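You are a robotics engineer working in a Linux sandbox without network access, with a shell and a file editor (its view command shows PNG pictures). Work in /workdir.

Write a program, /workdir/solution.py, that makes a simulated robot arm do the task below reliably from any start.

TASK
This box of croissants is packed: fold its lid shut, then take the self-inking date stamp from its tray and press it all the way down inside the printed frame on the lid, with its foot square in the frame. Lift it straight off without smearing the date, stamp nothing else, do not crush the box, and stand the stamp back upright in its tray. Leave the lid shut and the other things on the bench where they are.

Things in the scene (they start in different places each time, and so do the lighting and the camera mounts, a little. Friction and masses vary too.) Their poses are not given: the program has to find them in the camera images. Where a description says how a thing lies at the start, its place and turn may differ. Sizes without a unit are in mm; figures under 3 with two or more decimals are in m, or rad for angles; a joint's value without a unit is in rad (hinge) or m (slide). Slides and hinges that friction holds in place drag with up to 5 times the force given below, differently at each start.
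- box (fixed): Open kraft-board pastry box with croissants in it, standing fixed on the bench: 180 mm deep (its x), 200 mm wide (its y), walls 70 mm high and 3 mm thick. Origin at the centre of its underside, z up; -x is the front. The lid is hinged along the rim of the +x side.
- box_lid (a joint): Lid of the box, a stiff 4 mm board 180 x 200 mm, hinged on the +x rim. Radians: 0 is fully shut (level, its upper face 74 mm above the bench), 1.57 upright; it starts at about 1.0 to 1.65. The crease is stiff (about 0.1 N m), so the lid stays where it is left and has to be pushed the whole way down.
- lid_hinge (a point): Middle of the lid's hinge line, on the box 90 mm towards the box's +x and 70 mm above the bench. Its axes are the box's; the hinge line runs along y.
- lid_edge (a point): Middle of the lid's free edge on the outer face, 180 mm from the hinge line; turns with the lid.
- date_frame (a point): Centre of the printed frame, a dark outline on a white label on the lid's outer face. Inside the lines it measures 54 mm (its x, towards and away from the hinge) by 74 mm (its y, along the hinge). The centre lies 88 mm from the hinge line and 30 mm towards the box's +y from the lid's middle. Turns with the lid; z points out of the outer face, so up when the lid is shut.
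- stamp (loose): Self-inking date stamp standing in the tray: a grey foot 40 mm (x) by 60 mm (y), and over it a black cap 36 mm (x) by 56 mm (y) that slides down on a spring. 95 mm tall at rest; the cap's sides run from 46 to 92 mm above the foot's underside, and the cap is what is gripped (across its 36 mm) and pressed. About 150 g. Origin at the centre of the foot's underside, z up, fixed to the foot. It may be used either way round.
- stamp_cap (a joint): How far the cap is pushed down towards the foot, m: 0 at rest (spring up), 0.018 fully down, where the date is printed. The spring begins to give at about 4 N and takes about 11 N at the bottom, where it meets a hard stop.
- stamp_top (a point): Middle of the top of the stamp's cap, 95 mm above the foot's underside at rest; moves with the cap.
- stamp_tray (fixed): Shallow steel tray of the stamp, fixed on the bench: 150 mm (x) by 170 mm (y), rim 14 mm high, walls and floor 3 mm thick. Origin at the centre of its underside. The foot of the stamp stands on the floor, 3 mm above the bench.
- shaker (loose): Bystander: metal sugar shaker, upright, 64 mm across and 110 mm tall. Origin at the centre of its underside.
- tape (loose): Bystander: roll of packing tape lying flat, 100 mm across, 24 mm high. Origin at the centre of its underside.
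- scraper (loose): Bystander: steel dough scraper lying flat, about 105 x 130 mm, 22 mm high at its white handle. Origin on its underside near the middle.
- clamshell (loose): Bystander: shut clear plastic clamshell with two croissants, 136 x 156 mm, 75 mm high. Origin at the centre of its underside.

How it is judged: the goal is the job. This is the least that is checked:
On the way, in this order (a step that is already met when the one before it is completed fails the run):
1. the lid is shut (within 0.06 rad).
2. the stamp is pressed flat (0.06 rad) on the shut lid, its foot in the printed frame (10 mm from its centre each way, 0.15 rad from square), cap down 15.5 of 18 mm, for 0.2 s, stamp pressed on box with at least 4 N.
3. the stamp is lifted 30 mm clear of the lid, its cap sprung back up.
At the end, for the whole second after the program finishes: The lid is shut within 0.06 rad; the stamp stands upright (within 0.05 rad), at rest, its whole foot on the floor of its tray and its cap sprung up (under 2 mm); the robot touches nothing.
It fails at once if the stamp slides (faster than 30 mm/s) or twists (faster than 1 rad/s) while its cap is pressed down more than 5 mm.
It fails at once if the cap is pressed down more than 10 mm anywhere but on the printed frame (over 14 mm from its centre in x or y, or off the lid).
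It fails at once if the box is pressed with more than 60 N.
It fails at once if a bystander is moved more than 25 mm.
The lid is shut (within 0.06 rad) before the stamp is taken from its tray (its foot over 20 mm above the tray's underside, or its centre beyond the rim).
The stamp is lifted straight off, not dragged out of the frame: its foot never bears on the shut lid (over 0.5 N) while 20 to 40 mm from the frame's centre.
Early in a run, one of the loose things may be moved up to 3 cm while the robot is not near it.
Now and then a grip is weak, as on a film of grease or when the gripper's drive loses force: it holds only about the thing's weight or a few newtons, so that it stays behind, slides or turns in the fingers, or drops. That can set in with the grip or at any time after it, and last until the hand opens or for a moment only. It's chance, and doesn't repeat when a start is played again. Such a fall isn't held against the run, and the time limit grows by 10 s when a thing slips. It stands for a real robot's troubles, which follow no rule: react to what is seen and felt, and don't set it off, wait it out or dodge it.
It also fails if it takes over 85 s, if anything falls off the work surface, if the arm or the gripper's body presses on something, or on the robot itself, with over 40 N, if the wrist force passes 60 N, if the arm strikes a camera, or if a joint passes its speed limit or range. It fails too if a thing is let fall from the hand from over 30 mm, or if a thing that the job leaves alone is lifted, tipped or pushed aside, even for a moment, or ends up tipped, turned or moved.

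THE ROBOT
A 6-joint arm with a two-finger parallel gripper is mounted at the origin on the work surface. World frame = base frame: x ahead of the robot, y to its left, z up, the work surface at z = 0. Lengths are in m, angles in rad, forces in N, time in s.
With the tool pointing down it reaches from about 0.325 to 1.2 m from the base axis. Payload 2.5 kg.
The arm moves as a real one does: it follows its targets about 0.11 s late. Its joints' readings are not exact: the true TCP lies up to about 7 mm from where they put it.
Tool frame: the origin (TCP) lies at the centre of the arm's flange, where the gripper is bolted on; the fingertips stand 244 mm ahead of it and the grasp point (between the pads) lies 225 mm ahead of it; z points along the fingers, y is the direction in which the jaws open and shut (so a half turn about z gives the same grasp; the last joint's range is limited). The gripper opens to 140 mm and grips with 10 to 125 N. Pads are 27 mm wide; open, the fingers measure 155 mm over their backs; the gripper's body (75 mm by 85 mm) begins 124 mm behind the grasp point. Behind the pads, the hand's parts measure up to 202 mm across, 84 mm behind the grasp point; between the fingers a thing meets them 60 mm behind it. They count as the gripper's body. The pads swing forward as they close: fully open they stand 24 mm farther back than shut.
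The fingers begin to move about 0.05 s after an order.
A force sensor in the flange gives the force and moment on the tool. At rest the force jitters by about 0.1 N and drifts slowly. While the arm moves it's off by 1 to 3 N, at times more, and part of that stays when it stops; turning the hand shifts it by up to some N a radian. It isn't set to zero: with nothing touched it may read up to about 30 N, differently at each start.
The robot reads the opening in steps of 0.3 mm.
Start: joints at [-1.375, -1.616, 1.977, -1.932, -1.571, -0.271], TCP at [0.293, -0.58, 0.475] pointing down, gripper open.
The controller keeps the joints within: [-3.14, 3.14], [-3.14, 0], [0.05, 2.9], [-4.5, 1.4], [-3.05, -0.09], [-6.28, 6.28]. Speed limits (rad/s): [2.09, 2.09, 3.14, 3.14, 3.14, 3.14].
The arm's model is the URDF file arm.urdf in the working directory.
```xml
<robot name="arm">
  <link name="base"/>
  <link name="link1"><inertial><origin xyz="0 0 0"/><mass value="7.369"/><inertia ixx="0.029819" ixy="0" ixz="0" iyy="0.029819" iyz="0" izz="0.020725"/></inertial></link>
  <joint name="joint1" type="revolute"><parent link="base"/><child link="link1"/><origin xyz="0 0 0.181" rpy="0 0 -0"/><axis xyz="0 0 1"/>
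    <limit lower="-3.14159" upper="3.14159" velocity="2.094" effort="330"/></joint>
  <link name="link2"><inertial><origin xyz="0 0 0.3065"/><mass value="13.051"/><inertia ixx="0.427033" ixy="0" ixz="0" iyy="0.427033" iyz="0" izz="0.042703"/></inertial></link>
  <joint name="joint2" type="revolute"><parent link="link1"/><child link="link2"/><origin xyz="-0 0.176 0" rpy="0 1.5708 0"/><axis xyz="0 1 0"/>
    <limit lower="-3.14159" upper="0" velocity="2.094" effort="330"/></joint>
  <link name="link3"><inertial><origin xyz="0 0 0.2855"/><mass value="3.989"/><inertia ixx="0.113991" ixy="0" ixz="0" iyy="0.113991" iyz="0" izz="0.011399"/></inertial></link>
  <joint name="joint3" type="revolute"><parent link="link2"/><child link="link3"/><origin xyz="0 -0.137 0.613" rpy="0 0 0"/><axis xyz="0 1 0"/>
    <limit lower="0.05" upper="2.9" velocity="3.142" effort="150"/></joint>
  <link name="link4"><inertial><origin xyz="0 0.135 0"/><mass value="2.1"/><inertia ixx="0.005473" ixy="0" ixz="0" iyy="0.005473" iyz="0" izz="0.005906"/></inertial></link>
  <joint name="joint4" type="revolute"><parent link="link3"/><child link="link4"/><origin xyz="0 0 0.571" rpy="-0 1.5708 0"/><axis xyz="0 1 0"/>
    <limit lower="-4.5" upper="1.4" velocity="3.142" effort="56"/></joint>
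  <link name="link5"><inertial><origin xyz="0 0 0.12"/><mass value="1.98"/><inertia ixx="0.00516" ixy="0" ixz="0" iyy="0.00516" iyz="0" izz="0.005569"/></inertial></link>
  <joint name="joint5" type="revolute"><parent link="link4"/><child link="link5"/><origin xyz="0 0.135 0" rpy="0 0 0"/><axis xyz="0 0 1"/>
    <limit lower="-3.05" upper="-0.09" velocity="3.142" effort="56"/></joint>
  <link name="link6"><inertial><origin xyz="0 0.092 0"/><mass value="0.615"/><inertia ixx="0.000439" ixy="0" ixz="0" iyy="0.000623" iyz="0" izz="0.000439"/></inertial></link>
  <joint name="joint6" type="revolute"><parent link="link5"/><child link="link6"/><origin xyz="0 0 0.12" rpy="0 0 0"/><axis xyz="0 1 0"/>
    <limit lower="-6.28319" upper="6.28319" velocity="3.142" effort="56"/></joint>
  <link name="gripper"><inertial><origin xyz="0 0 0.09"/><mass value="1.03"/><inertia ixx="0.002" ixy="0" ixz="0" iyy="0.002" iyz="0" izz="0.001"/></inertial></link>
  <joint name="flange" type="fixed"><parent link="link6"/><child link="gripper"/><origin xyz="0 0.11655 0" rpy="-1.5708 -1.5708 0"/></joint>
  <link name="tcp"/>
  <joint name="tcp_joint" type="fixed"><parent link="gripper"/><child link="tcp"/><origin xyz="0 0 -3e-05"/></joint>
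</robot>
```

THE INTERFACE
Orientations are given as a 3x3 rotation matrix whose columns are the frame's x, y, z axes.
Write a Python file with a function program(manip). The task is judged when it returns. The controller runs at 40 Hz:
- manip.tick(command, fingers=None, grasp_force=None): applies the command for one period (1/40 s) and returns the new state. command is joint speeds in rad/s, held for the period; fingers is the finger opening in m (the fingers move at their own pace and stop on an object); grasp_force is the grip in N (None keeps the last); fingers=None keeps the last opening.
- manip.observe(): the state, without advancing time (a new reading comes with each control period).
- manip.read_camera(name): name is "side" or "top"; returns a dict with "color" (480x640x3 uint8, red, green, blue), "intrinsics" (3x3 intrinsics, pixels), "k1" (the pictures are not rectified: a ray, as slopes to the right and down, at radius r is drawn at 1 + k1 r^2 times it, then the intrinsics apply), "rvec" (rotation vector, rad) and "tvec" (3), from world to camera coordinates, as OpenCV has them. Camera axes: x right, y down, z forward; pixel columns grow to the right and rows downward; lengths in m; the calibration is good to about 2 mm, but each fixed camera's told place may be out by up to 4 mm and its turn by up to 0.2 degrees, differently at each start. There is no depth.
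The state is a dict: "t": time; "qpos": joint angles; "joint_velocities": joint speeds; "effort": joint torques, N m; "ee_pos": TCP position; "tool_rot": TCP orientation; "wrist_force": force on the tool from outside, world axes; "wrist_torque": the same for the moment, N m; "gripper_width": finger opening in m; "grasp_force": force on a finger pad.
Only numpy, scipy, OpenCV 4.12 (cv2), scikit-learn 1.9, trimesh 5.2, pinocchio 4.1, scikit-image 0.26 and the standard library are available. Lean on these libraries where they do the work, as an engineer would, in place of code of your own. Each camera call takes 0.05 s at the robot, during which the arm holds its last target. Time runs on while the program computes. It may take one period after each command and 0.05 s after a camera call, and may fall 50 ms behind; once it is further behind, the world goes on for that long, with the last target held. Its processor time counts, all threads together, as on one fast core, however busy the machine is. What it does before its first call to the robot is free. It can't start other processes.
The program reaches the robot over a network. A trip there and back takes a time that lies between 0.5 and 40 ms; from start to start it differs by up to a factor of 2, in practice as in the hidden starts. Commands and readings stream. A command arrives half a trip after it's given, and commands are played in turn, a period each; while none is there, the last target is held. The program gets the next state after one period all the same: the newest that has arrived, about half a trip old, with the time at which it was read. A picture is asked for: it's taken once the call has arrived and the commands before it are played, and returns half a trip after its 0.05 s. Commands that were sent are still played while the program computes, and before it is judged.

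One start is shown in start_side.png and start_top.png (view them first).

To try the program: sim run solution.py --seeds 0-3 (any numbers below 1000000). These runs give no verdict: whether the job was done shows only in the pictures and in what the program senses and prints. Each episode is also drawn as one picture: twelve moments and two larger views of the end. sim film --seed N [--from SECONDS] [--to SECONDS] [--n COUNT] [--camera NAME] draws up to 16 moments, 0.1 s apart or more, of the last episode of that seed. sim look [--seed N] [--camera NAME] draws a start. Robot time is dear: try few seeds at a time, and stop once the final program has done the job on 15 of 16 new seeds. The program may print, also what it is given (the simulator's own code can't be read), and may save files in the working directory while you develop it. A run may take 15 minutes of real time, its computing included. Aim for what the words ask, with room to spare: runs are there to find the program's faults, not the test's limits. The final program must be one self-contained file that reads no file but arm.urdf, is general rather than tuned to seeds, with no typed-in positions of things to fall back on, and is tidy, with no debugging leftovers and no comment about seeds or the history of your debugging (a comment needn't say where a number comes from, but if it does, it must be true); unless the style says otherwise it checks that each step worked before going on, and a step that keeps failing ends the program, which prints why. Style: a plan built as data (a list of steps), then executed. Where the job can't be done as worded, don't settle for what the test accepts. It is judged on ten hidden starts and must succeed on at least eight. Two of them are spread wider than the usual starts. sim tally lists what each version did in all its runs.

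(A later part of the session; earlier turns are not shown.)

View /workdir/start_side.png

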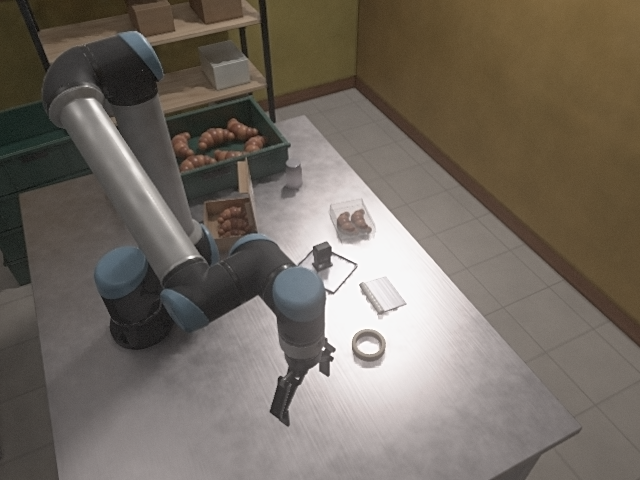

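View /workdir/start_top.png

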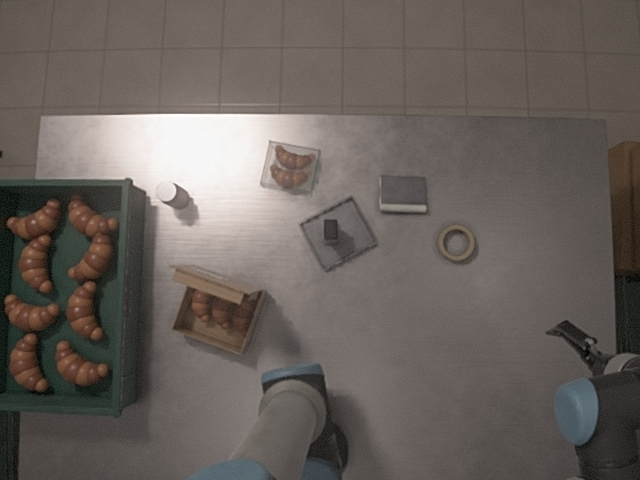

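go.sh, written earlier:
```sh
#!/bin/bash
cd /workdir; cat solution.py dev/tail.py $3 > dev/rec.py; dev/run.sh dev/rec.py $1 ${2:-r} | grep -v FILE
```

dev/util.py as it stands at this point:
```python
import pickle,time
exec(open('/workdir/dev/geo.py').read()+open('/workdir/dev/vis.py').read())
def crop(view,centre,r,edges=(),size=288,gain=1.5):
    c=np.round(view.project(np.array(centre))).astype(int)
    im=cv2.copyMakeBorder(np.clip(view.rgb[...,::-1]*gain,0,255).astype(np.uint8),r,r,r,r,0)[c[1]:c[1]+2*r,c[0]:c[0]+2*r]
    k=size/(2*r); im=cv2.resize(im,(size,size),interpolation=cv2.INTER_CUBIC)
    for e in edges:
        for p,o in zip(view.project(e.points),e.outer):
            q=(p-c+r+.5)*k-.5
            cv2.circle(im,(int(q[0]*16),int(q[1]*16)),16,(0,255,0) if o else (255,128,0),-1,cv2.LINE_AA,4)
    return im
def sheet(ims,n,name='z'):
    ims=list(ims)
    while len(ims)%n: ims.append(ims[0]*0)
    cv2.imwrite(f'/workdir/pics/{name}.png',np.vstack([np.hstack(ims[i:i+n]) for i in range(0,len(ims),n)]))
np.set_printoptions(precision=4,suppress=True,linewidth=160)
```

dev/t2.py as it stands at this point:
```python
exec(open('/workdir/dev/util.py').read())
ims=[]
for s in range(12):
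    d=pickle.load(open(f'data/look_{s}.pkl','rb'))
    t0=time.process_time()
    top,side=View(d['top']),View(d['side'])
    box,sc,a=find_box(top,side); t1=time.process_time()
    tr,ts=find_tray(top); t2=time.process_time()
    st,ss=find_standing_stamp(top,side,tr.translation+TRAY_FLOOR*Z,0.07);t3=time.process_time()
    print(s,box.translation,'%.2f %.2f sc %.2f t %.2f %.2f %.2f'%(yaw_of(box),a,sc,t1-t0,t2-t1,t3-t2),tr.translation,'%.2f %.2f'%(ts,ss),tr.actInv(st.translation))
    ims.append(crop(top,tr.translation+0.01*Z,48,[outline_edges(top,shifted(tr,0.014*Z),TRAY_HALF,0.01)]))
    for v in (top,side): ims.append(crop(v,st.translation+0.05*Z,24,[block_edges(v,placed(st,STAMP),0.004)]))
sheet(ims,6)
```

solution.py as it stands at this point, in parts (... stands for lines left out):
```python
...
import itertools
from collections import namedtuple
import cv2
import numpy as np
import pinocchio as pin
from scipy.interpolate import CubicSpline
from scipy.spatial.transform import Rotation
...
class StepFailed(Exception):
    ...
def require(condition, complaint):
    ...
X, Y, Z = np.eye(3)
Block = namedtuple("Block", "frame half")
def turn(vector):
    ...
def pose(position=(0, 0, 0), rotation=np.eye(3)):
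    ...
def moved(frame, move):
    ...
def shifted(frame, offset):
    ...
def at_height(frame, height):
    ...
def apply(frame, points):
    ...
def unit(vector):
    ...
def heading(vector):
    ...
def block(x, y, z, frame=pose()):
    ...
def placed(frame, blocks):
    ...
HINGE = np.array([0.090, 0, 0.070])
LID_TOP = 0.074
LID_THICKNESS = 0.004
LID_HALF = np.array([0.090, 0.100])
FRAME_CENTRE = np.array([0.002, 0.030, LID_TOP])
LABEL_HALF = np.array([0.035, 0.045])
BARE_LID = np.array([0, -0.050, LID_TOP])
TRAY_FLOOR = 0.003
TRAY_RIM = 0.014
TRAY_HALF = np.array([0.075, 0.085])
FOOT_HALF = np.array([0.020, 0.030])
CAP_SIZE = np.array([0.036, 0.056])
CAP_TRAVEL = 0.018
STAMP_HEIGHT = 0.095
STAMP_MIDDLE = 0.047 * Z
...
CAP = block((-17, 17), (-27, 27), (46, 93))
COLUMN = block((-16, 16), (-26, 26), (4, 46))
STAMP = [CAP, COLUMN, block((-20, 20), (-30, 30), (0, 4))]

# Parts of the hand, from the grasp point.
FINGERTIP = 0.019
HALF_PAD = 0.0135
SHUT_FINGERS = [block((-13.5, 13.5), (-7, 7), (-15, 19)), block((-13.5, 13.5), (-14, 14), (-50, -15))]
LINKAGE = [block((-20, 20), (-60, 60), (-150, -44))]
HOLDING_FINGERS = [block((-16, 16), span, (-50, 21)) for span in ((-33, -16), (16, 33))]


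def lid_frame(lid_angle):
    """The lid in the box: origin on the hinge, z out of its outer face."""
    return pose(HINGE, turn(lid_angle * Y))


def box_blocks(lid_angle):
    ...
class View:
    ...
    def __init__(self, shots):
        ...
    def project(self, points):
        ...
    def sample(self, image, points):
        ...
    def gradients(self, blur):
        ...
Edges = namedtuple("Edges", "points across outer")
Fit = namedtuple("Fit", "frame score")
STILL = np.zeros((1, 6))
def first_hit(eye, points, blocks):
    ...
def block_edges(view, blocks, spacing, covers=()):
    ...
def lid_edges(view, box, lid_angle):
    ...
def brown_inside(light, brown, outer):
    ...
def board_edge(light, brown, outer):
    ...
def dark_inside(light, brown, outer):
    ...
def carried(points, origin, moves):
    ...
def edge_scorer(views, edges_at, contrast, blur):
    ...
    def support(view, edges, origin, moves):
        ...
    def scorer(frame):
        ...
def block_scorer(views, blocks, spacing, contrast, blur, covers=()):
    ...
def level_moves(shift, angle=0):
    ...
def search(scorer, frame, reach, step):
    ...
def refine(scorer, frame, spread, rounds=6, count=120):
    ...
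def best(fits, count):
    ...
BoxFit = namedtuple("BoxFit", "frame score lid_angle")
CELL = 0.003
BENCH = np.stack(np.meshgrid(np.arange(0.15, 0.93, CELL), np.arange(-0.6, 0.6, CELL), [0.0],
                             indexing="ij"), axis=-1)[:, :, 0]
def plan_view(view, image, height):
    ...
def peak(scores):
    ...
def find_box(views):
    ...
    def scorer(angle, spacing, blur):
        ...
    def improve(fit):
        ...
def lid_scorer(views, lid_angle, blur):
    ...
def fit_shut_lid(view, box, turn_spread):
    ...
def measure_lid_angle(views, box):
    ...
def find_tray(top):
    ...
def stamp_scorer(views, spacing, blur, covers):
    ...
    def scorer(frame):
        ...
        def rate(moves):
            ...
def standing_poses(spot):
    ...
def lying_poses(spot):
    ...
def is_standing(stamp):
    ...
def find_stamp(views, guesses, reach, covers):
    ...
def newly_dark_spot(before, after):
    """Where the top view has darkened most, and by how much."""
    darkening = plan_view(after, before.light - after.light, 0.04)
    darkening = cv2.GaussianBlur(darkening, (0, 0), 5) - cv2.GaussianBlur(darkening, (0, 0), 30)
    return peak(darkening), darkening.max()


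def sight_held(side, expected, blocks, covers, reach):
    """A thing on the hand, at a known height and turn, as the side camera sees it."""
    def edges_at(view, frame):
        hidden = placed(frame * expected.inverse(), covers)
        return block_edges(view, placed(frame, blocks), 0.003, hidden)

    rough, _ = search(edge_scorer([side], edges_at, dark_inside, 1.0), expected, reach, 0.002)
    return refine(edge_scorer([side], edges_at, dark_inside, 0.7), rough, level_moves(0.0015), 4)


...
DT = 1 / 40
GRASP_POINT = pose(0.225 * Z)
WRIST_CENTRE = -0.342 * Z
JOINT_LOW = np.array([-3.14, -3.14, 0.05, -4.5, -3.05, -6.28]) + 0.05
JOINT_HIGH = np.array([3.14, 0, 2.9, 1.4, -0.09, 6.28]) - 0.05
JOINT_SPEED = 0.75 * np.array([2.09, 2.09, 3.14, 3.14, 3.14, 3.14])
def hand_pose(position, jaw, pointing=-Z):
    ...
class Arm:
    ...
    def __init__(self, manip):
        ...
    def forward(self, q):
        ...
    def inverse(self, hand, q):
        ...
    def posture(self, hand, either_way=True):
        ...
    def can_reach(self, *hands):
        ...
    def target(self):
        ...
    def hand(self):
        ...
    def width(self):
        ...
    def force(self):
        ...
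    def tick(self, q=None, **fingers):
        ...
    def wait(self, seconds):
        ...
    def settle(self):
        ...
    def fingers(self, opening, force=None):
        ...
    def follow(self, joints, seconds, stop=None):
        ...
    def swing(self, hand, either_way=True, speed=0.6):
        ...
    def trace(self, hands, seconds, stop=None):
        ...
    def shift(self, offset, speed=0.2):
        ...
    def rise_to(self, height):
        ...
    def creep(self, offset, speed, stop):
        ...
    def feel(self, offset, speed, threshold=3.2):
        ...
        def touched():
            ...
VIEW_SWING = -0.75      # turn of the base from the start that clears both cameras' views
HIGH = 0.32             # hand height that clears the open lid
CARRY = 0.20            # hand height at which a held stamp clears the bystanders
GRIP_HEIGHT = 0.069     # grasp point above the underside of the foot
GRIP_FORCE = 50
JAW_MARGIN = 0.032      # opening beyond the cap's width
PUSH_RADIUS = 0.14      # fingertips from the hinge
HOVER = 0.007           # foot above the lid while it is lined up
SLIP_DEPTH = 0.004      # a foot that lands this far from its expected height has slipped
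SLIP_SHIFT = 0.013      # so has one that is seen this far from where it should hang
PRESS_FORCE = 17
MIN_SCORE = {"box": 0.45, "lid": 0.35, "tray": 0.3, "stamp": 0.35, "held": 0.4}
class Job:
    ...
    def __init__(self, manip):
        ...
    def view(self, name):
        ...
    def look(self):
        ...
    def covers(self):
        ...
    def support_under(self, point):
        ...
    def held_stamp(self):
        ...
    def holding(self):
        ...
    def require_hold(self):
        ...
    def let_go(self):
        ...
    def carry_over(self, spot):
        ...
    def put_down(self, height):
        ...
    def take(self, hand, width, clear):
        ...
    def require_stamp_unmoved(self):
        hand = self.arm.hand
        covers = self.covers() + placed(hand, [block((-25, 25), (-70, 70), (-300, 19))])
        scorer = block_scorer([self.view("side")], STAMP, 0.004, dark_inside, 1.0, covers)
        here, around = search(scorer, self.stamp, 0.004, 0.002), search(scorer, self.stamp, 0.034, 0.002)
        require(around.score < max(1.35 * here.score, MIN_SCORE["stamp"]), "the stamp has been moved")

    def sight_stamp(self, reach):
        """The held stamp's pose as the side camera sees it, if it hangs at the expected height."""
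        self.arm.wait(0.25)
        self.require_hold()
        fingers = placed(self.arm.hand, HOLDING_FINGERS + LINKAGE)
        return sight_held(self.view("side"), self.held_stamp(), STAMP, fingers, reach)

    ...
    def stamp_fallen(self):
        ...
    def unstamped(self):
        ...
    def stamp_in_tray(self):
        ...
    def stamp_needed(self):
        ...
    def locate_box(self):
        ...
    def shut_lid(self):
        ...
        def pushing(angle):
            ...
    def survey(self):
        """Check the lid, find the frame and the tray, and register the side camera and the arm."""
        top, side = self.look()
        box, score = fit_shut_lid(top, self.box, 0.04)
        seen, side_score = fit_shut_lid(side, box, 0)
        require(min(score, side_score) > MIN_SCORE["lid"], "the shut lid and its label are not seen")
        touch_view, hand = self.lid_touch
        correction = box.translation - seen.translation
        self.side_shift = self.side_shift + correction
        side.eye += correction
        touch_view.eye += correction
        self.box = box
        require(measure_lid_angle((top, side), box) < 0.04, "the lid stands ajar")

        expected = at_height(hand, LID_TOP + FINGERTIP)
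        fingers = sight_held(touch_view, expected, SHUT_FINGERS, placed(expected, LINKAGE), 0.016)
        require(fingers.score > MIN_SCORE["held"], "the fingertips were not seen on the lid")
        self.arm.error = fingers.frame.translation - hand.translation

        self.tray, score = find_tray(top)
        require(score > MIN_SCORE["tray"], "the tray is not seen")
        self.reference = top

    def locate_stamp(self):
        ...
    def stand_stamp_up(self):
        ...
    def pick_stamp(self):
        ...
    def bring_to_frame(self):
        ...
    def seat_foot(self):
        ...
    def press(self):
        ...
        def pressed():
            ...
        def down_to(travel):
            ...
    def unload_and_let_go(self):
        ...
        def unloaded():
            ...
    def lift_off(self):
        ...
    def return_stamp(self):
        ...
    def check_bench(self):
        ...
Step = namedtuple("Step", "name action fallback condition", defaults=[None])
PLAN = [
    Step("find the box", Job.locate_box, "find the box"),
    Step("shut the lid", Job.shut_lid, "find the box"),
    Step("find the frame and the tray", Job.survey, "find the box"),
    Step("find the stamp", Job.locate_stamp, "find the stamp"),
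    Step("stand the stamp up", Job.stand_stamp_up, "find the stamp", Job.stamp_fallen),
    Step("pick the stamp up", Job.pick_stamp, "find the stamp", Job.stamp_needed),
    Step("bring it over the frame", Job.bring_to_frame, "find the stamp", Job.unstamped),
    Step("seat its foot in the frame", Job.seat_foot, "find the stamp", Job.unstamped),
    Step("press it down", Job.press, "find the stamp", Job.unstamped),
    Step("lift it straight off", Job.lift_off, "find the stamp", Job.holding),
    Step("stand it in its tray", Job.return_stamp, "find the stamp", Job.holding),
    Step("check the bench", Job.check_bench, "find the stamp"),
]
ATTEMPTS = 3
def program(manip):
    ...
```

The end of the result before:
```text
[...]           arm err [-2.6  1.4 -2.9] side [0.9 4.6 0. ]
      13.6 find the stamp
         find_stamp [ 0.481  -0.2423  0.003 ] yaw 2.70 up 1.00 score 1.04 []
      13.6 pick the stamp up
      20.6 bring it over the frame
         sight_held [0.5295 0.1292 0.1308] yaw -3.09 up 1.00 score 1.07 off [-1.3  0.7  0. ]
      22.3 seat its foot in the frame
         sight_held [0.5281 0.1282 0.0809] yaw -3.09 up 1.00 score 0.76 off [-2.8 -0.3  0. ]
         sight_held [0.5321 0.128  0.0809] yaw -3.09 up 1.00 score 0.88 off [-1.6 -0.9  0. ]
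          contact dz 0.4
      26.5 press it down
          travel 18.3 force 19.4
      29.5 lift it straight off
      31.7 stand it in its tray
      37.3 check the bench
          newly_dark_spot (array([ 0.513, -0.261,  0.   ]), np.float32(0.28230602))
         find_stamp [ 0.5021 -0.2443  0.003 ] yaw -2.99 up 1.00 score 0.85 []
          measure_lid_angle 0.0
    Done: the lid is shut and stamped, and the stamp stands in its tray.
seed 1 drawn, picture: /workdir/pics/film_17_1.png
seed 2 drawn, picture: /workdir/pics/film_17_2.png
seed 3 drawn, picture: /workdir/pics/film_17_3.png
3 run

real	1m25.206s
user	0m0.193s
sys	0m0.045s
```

```bash
cd /workdir; cat > dev/util.py <<'E'
import pickle,time,sys
exec(open('/workdir/solution.py').read())
def crop(view,centre,r,edges=(),size=288,gain=1.5,rad=16):
    c=np.round(view.project(np.array(centre))).astype(int)
    im=cv2.copyMakeBorder(np.clip(view.rgb[...,::-1]*gain,0,255).astype(np.uint8),r,r,r,r,0)[c[1]:c[1]+2*r,c[0]:c[0]+2*r]
    k=size/(2*r); im=cv2.resize(im,(size,size),interpolation=cv2.INTER_CUBIC)
    for e in edges:
        for p,o in zip(view.project(e.points),e.outer):
            q=(p-c+r+.5)*k-.5
            cv2.circle(im,(int(q[0]*16),int(q[1]*16)),rad,(0,255,0) if o else (255,128,0),-1,cv2.LINE_AA,4)
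    return im
def sheet(ims,n,name='z'):
    ims=list(ims)
    while len(ims)%n: ims.append(ims[0]*0)
    cv2.imwrite(f'/workdir/pics/{name}.png',np.vstack([np.hstack(ims[i:i+n]) for i in range(0,len(ims),n)]))
def load(n): return pickle.load(open(f'/workdir/data/{n}.pkl','rb'))
def getview(L,ie):
    v=View(L['shots'][ie[0]][1]); v.eye=ie[1].copy(); return v
np.set_printoptions(precision=4,suppress=True,linewidth=160)
E
cat > dev/show.py <<'E'
exec(open('/workdir/dev/util.py').read())
ims=[]
for n in sys.argv[1:]:
    L=load(n); row=[]
    H=[f for f in L['fits'] if f[0]=='sight_held']
    pick=[H[0]]+[f for f in H if f[1].startswith('bring')][-1:]+[f for f in H if f[1].startswith('seat')][-1:]
    for name,tag,vs,fr,ex,box in pick:
        v=getview(L,vs[0]); fr=pin.SE3(fr); fing=tag.startswith('find')
        hand=pin.SE3(L['shots'][vs[0][0]][2])
        row.append(crop(v,fr.translation+(0.01 if fing else 0.04)*Z,24,[block_edges(v,placed(fr,SHUT_FINGERS if fing else STAMP),0.004,[] if fing else placed(hand,HOLDING_FINGERS+LINKAGE))],size=280))
    if 'pressed' in L:
        i,sh,box=L['pressed']; v=View(L['shots'][i][1]); v.eye+=sh; box=pin.SE3(box)
        c=box*pose(FRAME_CENTRE)
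        row[1]=crop(v,c.translation+.02*Z,24,[block_edges(v,placed(c,STAMP[2:]),0.004,placed(c,[block((-17,17),(-27,27),(5,75))]))],size=280)
    while len(row)<3: row.append(row[0]*0)
    cv2.putText(row[0],n,(5,20),0,.6,(0,0,255),2)
    ims+=row
sheet(ims,6)
E
python dev/show.py r_1 r_2 r_3
```

View /workdir/pics/z.png

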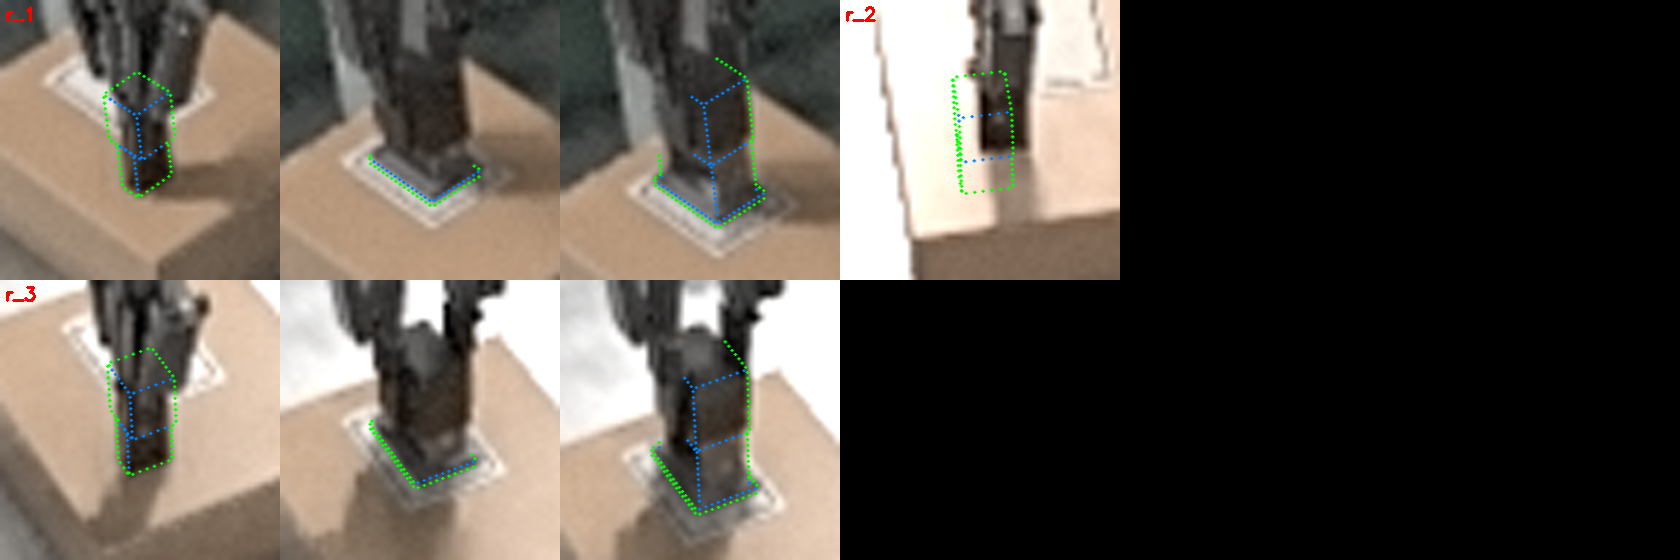

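```bash
cd /workdir; python - <<'E'
s=open('/workdir/solution.py').read()
a=s.index('SHUT_FINGERS = ');b=s.index('def lid_frame')
s=s[:a]+'''SHUT_PADS = [block((-13, 13), (-7, 7), (-24, 19))]
PAD_MOUNTS = [block((-14, 14), (-11, 11), (-60, -18))]
HOLDING_FINGERS = [block((-16, 16), (-33, -16), (-50, 21)), block((-16, 16), (16, 33), (-50, 21)),
                   block((-20, 20), (-60, 60), (-150, -44))]
OPEN_HAND = [block((-25, 25), (-70, 70), (-300, 19))]


'''+s[b:]
s=s.replace("SHUT_FINGERS, placed(expected, LINKAGE)","SHUT_PADS, placed(expected, PAD_MOUNTS)").replace("HOLDING_FINGERS + LINKAGE","HOLDING_FINGERS")
s=s.replace("""        hand = self.arm.hand
        covers = self.covers() + placed(hand, [block((-25, 25), (-70, 70), (-300, 19))])
""","""        covers = self.covers() + placed(self.arm.hand, OPEN_HAND)
""")
open('/workdir/solution.py','w').write(s)
s=open('/workdir/dev/show.py').read()
s=s.replace('SHUT_FINGERS','SHUT_PADS').replace('[] if fing','placed(fr,PAD_MOUNTS) if fing').replace('+LINKAGE','')
open('/workdir/dev/show.py','w').write(s)
E
cat > dev/brief.sh <<'E'
grep -Ev 'measure_lid_angle 0.0$|^ +[0-9.]+ (find the box|shut|find the frame|lift it|stand it|press|seat|bring|pick)|printed|fit_shut_lid.*score 0.[6-9]|drawn'
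E
time dev/go.sh 4-9 | bash dev/brief.sh; python dev/show.py r_{4..9}
```

View /workdir/pics/z.png

```text
seed 4: ran (42.65 s, 2.44 s of it while the program computed)
  peaks (forces smoothed over 0.04 s; joint_speed as a share of its limit): {'wrist_N': 19.62, 'joint_speed': 0.74}
         find_box [ 0.5087 -0.2372  0.    ] yaw -0.29 up 1.00 score 0.74 [1.57]
         sight_held [ 0.455  -0.2687  0.093 ] yaw -0.29 up -1.00 score 1.36 off [-5.1  6.2  0. ]
         find_tray [0.6138 0.1604 0.    ] yaw -0.32 up 1.00 score 0.71 []
          arm err [-5.1  6.2 -3. ] side [ 0.4 -0.3  0. ]
      12.9 find the stamp
         find_stamp [0.5962 0.1538 0.003 ] yaw 2.52 up 1.00 score 0.65 []
         sight_held [ 0.5303 -0.2072  0.1309] yaw -0.29 up 1.00 score 0.71 off [2.3 4.4 0. ]
         sight_held [ 0.5287 -0.2062  0.0809] yaw -0.29 up 1.00 score 0.69 off [0.7 5.4 0. ]
         sight_held [ 0.5281 -0.2128  0.0809] yaw -0.29 up 1.00 score 0.69 off [0.7 4.3 0. ]
          contact dz 0.4
          travel 18.4 force 18.4
      37.0 check the bench
          newly_dark_spot (array([0.633, 0.186, 0.   ]), np.float32(0.18255378))
         find_stamp [0.6142 0.1597 0.003 ] yaw 2.88 up 1.00 score 0.66 []
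         find_stamp [0.6142 0.1597 0.003 ] yaw 2.87 up 1.00 score 0.66 []
    Done: the lid is shut and stamped, and the stamp stands in its tray.
seed 5: ran (42.97 s, 2.28 s of it while the program computed)
  peaks (forces smoothed over 0.04 s; joint_speed as a share of its limit): {'wrist_N': 21.91, 'joint_speed': 0.73}
         find_box [0.3919 0.2136 0.    ] yaw -0.17 up 1.00 score 0.84 [1.6]
         sight_held [0.3455 0.173  0.093 ] yaw -0.17 up -1.00 score 1.65 off [-2.7  2.5  0. ]
         find_tray [ 0.473 -0.082  0.   ] yaw -0.47 up 1.00 score 0.58 []
          arm err [-2.7  2.5 -2.7] side [ 1.6 -3.7  0. ]
      14.5 find the stamp
         find_stamp [ 0.5083 -0.0811  0.003 ] yaw 2.61 up 1.00 score 0.80 []
         sight_held [0.3961 0.2391 0.1309] yaw -0.15 up 1.00 score 0.88 off [-0.4 -3.1  0. ]
         sight_held [0.3972 0.2387 0.0809] yaw -0.15 up 1.00 score 0.95 off [ 0.6 -3.5  0. ]
         sight_held [0.3966 0.2418 0.0808] yaw -0.15 up 1.00 score 0.98 off [ 0.6 -4.   0. ]
          contact dz 0.4
          travel 18.3 force 20.2
      38.1 check the bench
          newly_dark_spot (array([ 0.465, -0.087,  0.   ]), np.float32(0.30307403))
         find_stamp [ 0.4701 -0.0805  0.003 ] yaw 3.01 up 1.00 score 0.77 []
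    Done: the lid is shut and stamped, and the stamp stands in its tray.
seed 6: ran (41.98 s, 1.84 s of it while the program computed)
  peaks (forces smoothed over 0.04 s; joint_speed as a share of its limit): {'wrist_N': 19.56, 'joint_speed': 0.73}
         find_box [ 0.5174 -0.2842  0.    ] yaw -0.07 up 1.00 score 0.78 [1.6]
         sight_held [ 0.4762 -0.3276  0.093 ] yaw -0.07 up -1.00 score 1.21 off [-2.1  4.1  0. ]
         find_tray [0.6141 0.0679 0.    ] yaw -0.17 up 1.00 score 0.54 []
          arm err [-2.1  4.1 -3.1] side [-3.9 -3.5  0. ]
      12.6 find the stamp
         find_stamp [0.6291 0.0561 0.003 ] yaw 1.58 up 1.00 score 0.62 []
         sight_held [ 0.5173 -0.2602  0.1308] yaw 3.06 up 1.00 score 0.84 off [-2.  -4.2  0. ]
         sight_held [ 0.5175 -0.2603  0.0808] yaw 3.06 up 1.00 score 0.70 off [-1.8 -4.3  0. ]
         sight_held [ 0.5185 -0.2578  0.0809] yaw 3.06 up 1.00 score 0.73 off [-2.7 -6.   0. ]
         sight_held [ 0.5194 -0.2564  0.0808] yaw 3.06 up 1.00 score 0.76 off [-2.6 -6.3  0. ]
          contact dz 0.3
          travel 18.4 force 19.3
      36.9 check the bench
          newly_dark_spot (array([0.609, 0.084, 0.   ]), np.float32(0.16439928))
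         find_stamp [0.6099 0.0609 0.003 ] yaw -0.05 up 1.00 score 0.55 []
    Done: the lid is shut and stamped, and the stamp stands in its tray.
seed 7: ran (41.39 s, 1.67 s of it while the program computed)
  peaks (forces smoothed over 0.04 s; joint_speed as a share of its limit): {'wrist_N': 22.32, 'joint_speed': 0.73}
         find_box [0.5694 0.114  0.    ] yaw -0.20 up 1.00 score 0.81 [1.27]
         sight_held [0.5191 0.0737 0.093 ] yaw -0.20 up -1.00 score 1.46 off [-5.5  1.6  0. ]
         find_tray [ 0.4308 -0.1796  0.    ] yaw 0.28 up 1.00 score 0.59 []
          arm err [-5.5  1.6 -2.9] side [ 1.9 -3.7  0. ]
      14.0 find the stamp
         find_stamp [ 0.4292 -0.1844  0.003 ] yaw 2.06 up 1.00 score 0.69 []
         sight_held [0.5743 0.1388 0.1309] yaw -0.19 up 1.00 score 0.90 off [-1.6 -2.2  0. ]
         sight_held [0.5746 0.138  0.0808] yaw -0.19 up 1.00 score 0.74 off [-1.4 -3.   0. ]
         sight_held [0.576  0.1414 0.0808] yaw -0.19 up 1.00 score 0.76 off [-1.5 -2.6  0. ]
          contact dz 0.7
          travel 18.2 force 18.6
      37.0 check the bench
          newly_dark_spot (array([ 0.42 , -0.156,  0.   ]), np.float32(0.11250084))
         find_stamp [ 0.4298 -0.1803  0.003 ] yaw 2.97 up 1.00 score 0.69 []
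    Done: the lid is shut and stamped, and the stamp stands in its tray.
seed 8: ran (43.23 s, 1.68 s of it while the program computed)
  peaks (forces smoothed over 0.04 s; joint_speed as a share of its limit): {'wrist_N': 20.09, 'joint_speed': 0.74}
         find_box [ 0.4913 -0.0835  0.    ] yaw 0.20 up 1.00 score 0.77 [1.09]
         sight_held [ 0.4636 -0.1368  0.093 ] yaw 0.20 up -1.00 score 0.94 off [-2.6  2.9  0. ]
         find_tray [0.5227 0.2182 0.    ] yaw -0.12 up 1.00 score 0.54 []
          arm err [-2.6  2.9 -2.9] side [2.6 6.4 0. ]
      12.9 find the stamp
         find_stamp [0.5201 0.1968 0.003 ] yaw 2.65 up 1.00 score 0.59 []
         sight_held [ 0.486  -0.049   0.1309] yaw 0.20 up 1.00 score 0.56 off [-0.7  4.   0. ]
         sight_held [ 0.4849 -0.0509  0.0808] yaw 0.20 up 1.00 score 0.58 off [-1.8  2.   0. ]
         sight_held [ 0.4851 -0.0534  0.0809] yaw 0.20 up 1.00 score 0.62 off [-3.6  1.7  0. ]
         sight_held [ 0.4884 -0.0529  0.0808] yaw 0.20 up 1.00 score 0.64 off [-2.1  1.9  0. ]
         sight_held [ 0.4854 -0.053   0.0809] yaw 0.20 up 1.00 score 0.63 off [-3.6  2.   0. ]
          contact dz 0.3
          travel 18.4 force 20.2
      37.8 check the bench
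          newly_dark_spot (array([0.519, 0.246, 0.   ]), np.float32(0.255592))
         find_stamp [0.5213 0.2162 0.003 ] yaw 0.21 up 1.00 score 0.51 []
    Done: the lid is shut and stamped, and the stamp stands in its tray.
seed 9: ran (42.81 s, 1.43 s of it while the program computed)
  peaks (forces smoothed over 0.04 s; joint_speed as a share of its limit): {'wrist_N': 24.18, 'joint_speed': 0.73}
         find_box [0.4965 0.2334 0.    ] yaw 0.16 up 1.00 score 0.70 [1.51]
         sight_held [0.4712 0.181  0.093 ] yaw 0.16 up -1.00 score 1.13 off [1.5 2.8 0. ]
         find_tray [ 0.4553 -0.2944  0.    ] yaw 0.43 up 1.00 score 0.61 []
          arm err [ 1.5  2.8 -2.8] side [12.  -4.6  0. ]
      14.4 find the stamp
         find_stamp [ 0.4506 -0.2921  0.003 ] yaw -0.13 up 1.00 score 0.71 []
         sight_held [0.4929 0.254  0.1309] yaw -2.94 up 1.00 score 0.64 off [ 0.5 -6.4  0. ]
         sight_held [0.4915 0.2557 0.0809] yaw -2.94 up 1.00 score 0.75 off [-0.9 -4.7  0. ]
         sight_held [0.4926 0.2611 0.0809] yaw -2.94 up 1.00 score 0.73 off [-0.6 -4.   0. ]
          contact dz 0.6
          travel 18.4 force 19.2
      38.7 check the bench
          newly_dark_spot (array([ 0.477, -0.312,  0.   ]), np.float32(0.061133903))
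         find_stamp [ 0.4566 -0.2941  0.003 ] yaw 0.14 up 1.00 score 0.85 []
    Done: the lid is shut and stamped, and the stamp stands in its tray.
6 run

real	2m34.091s
user	0m0.063s
sys	0m0.050s
```

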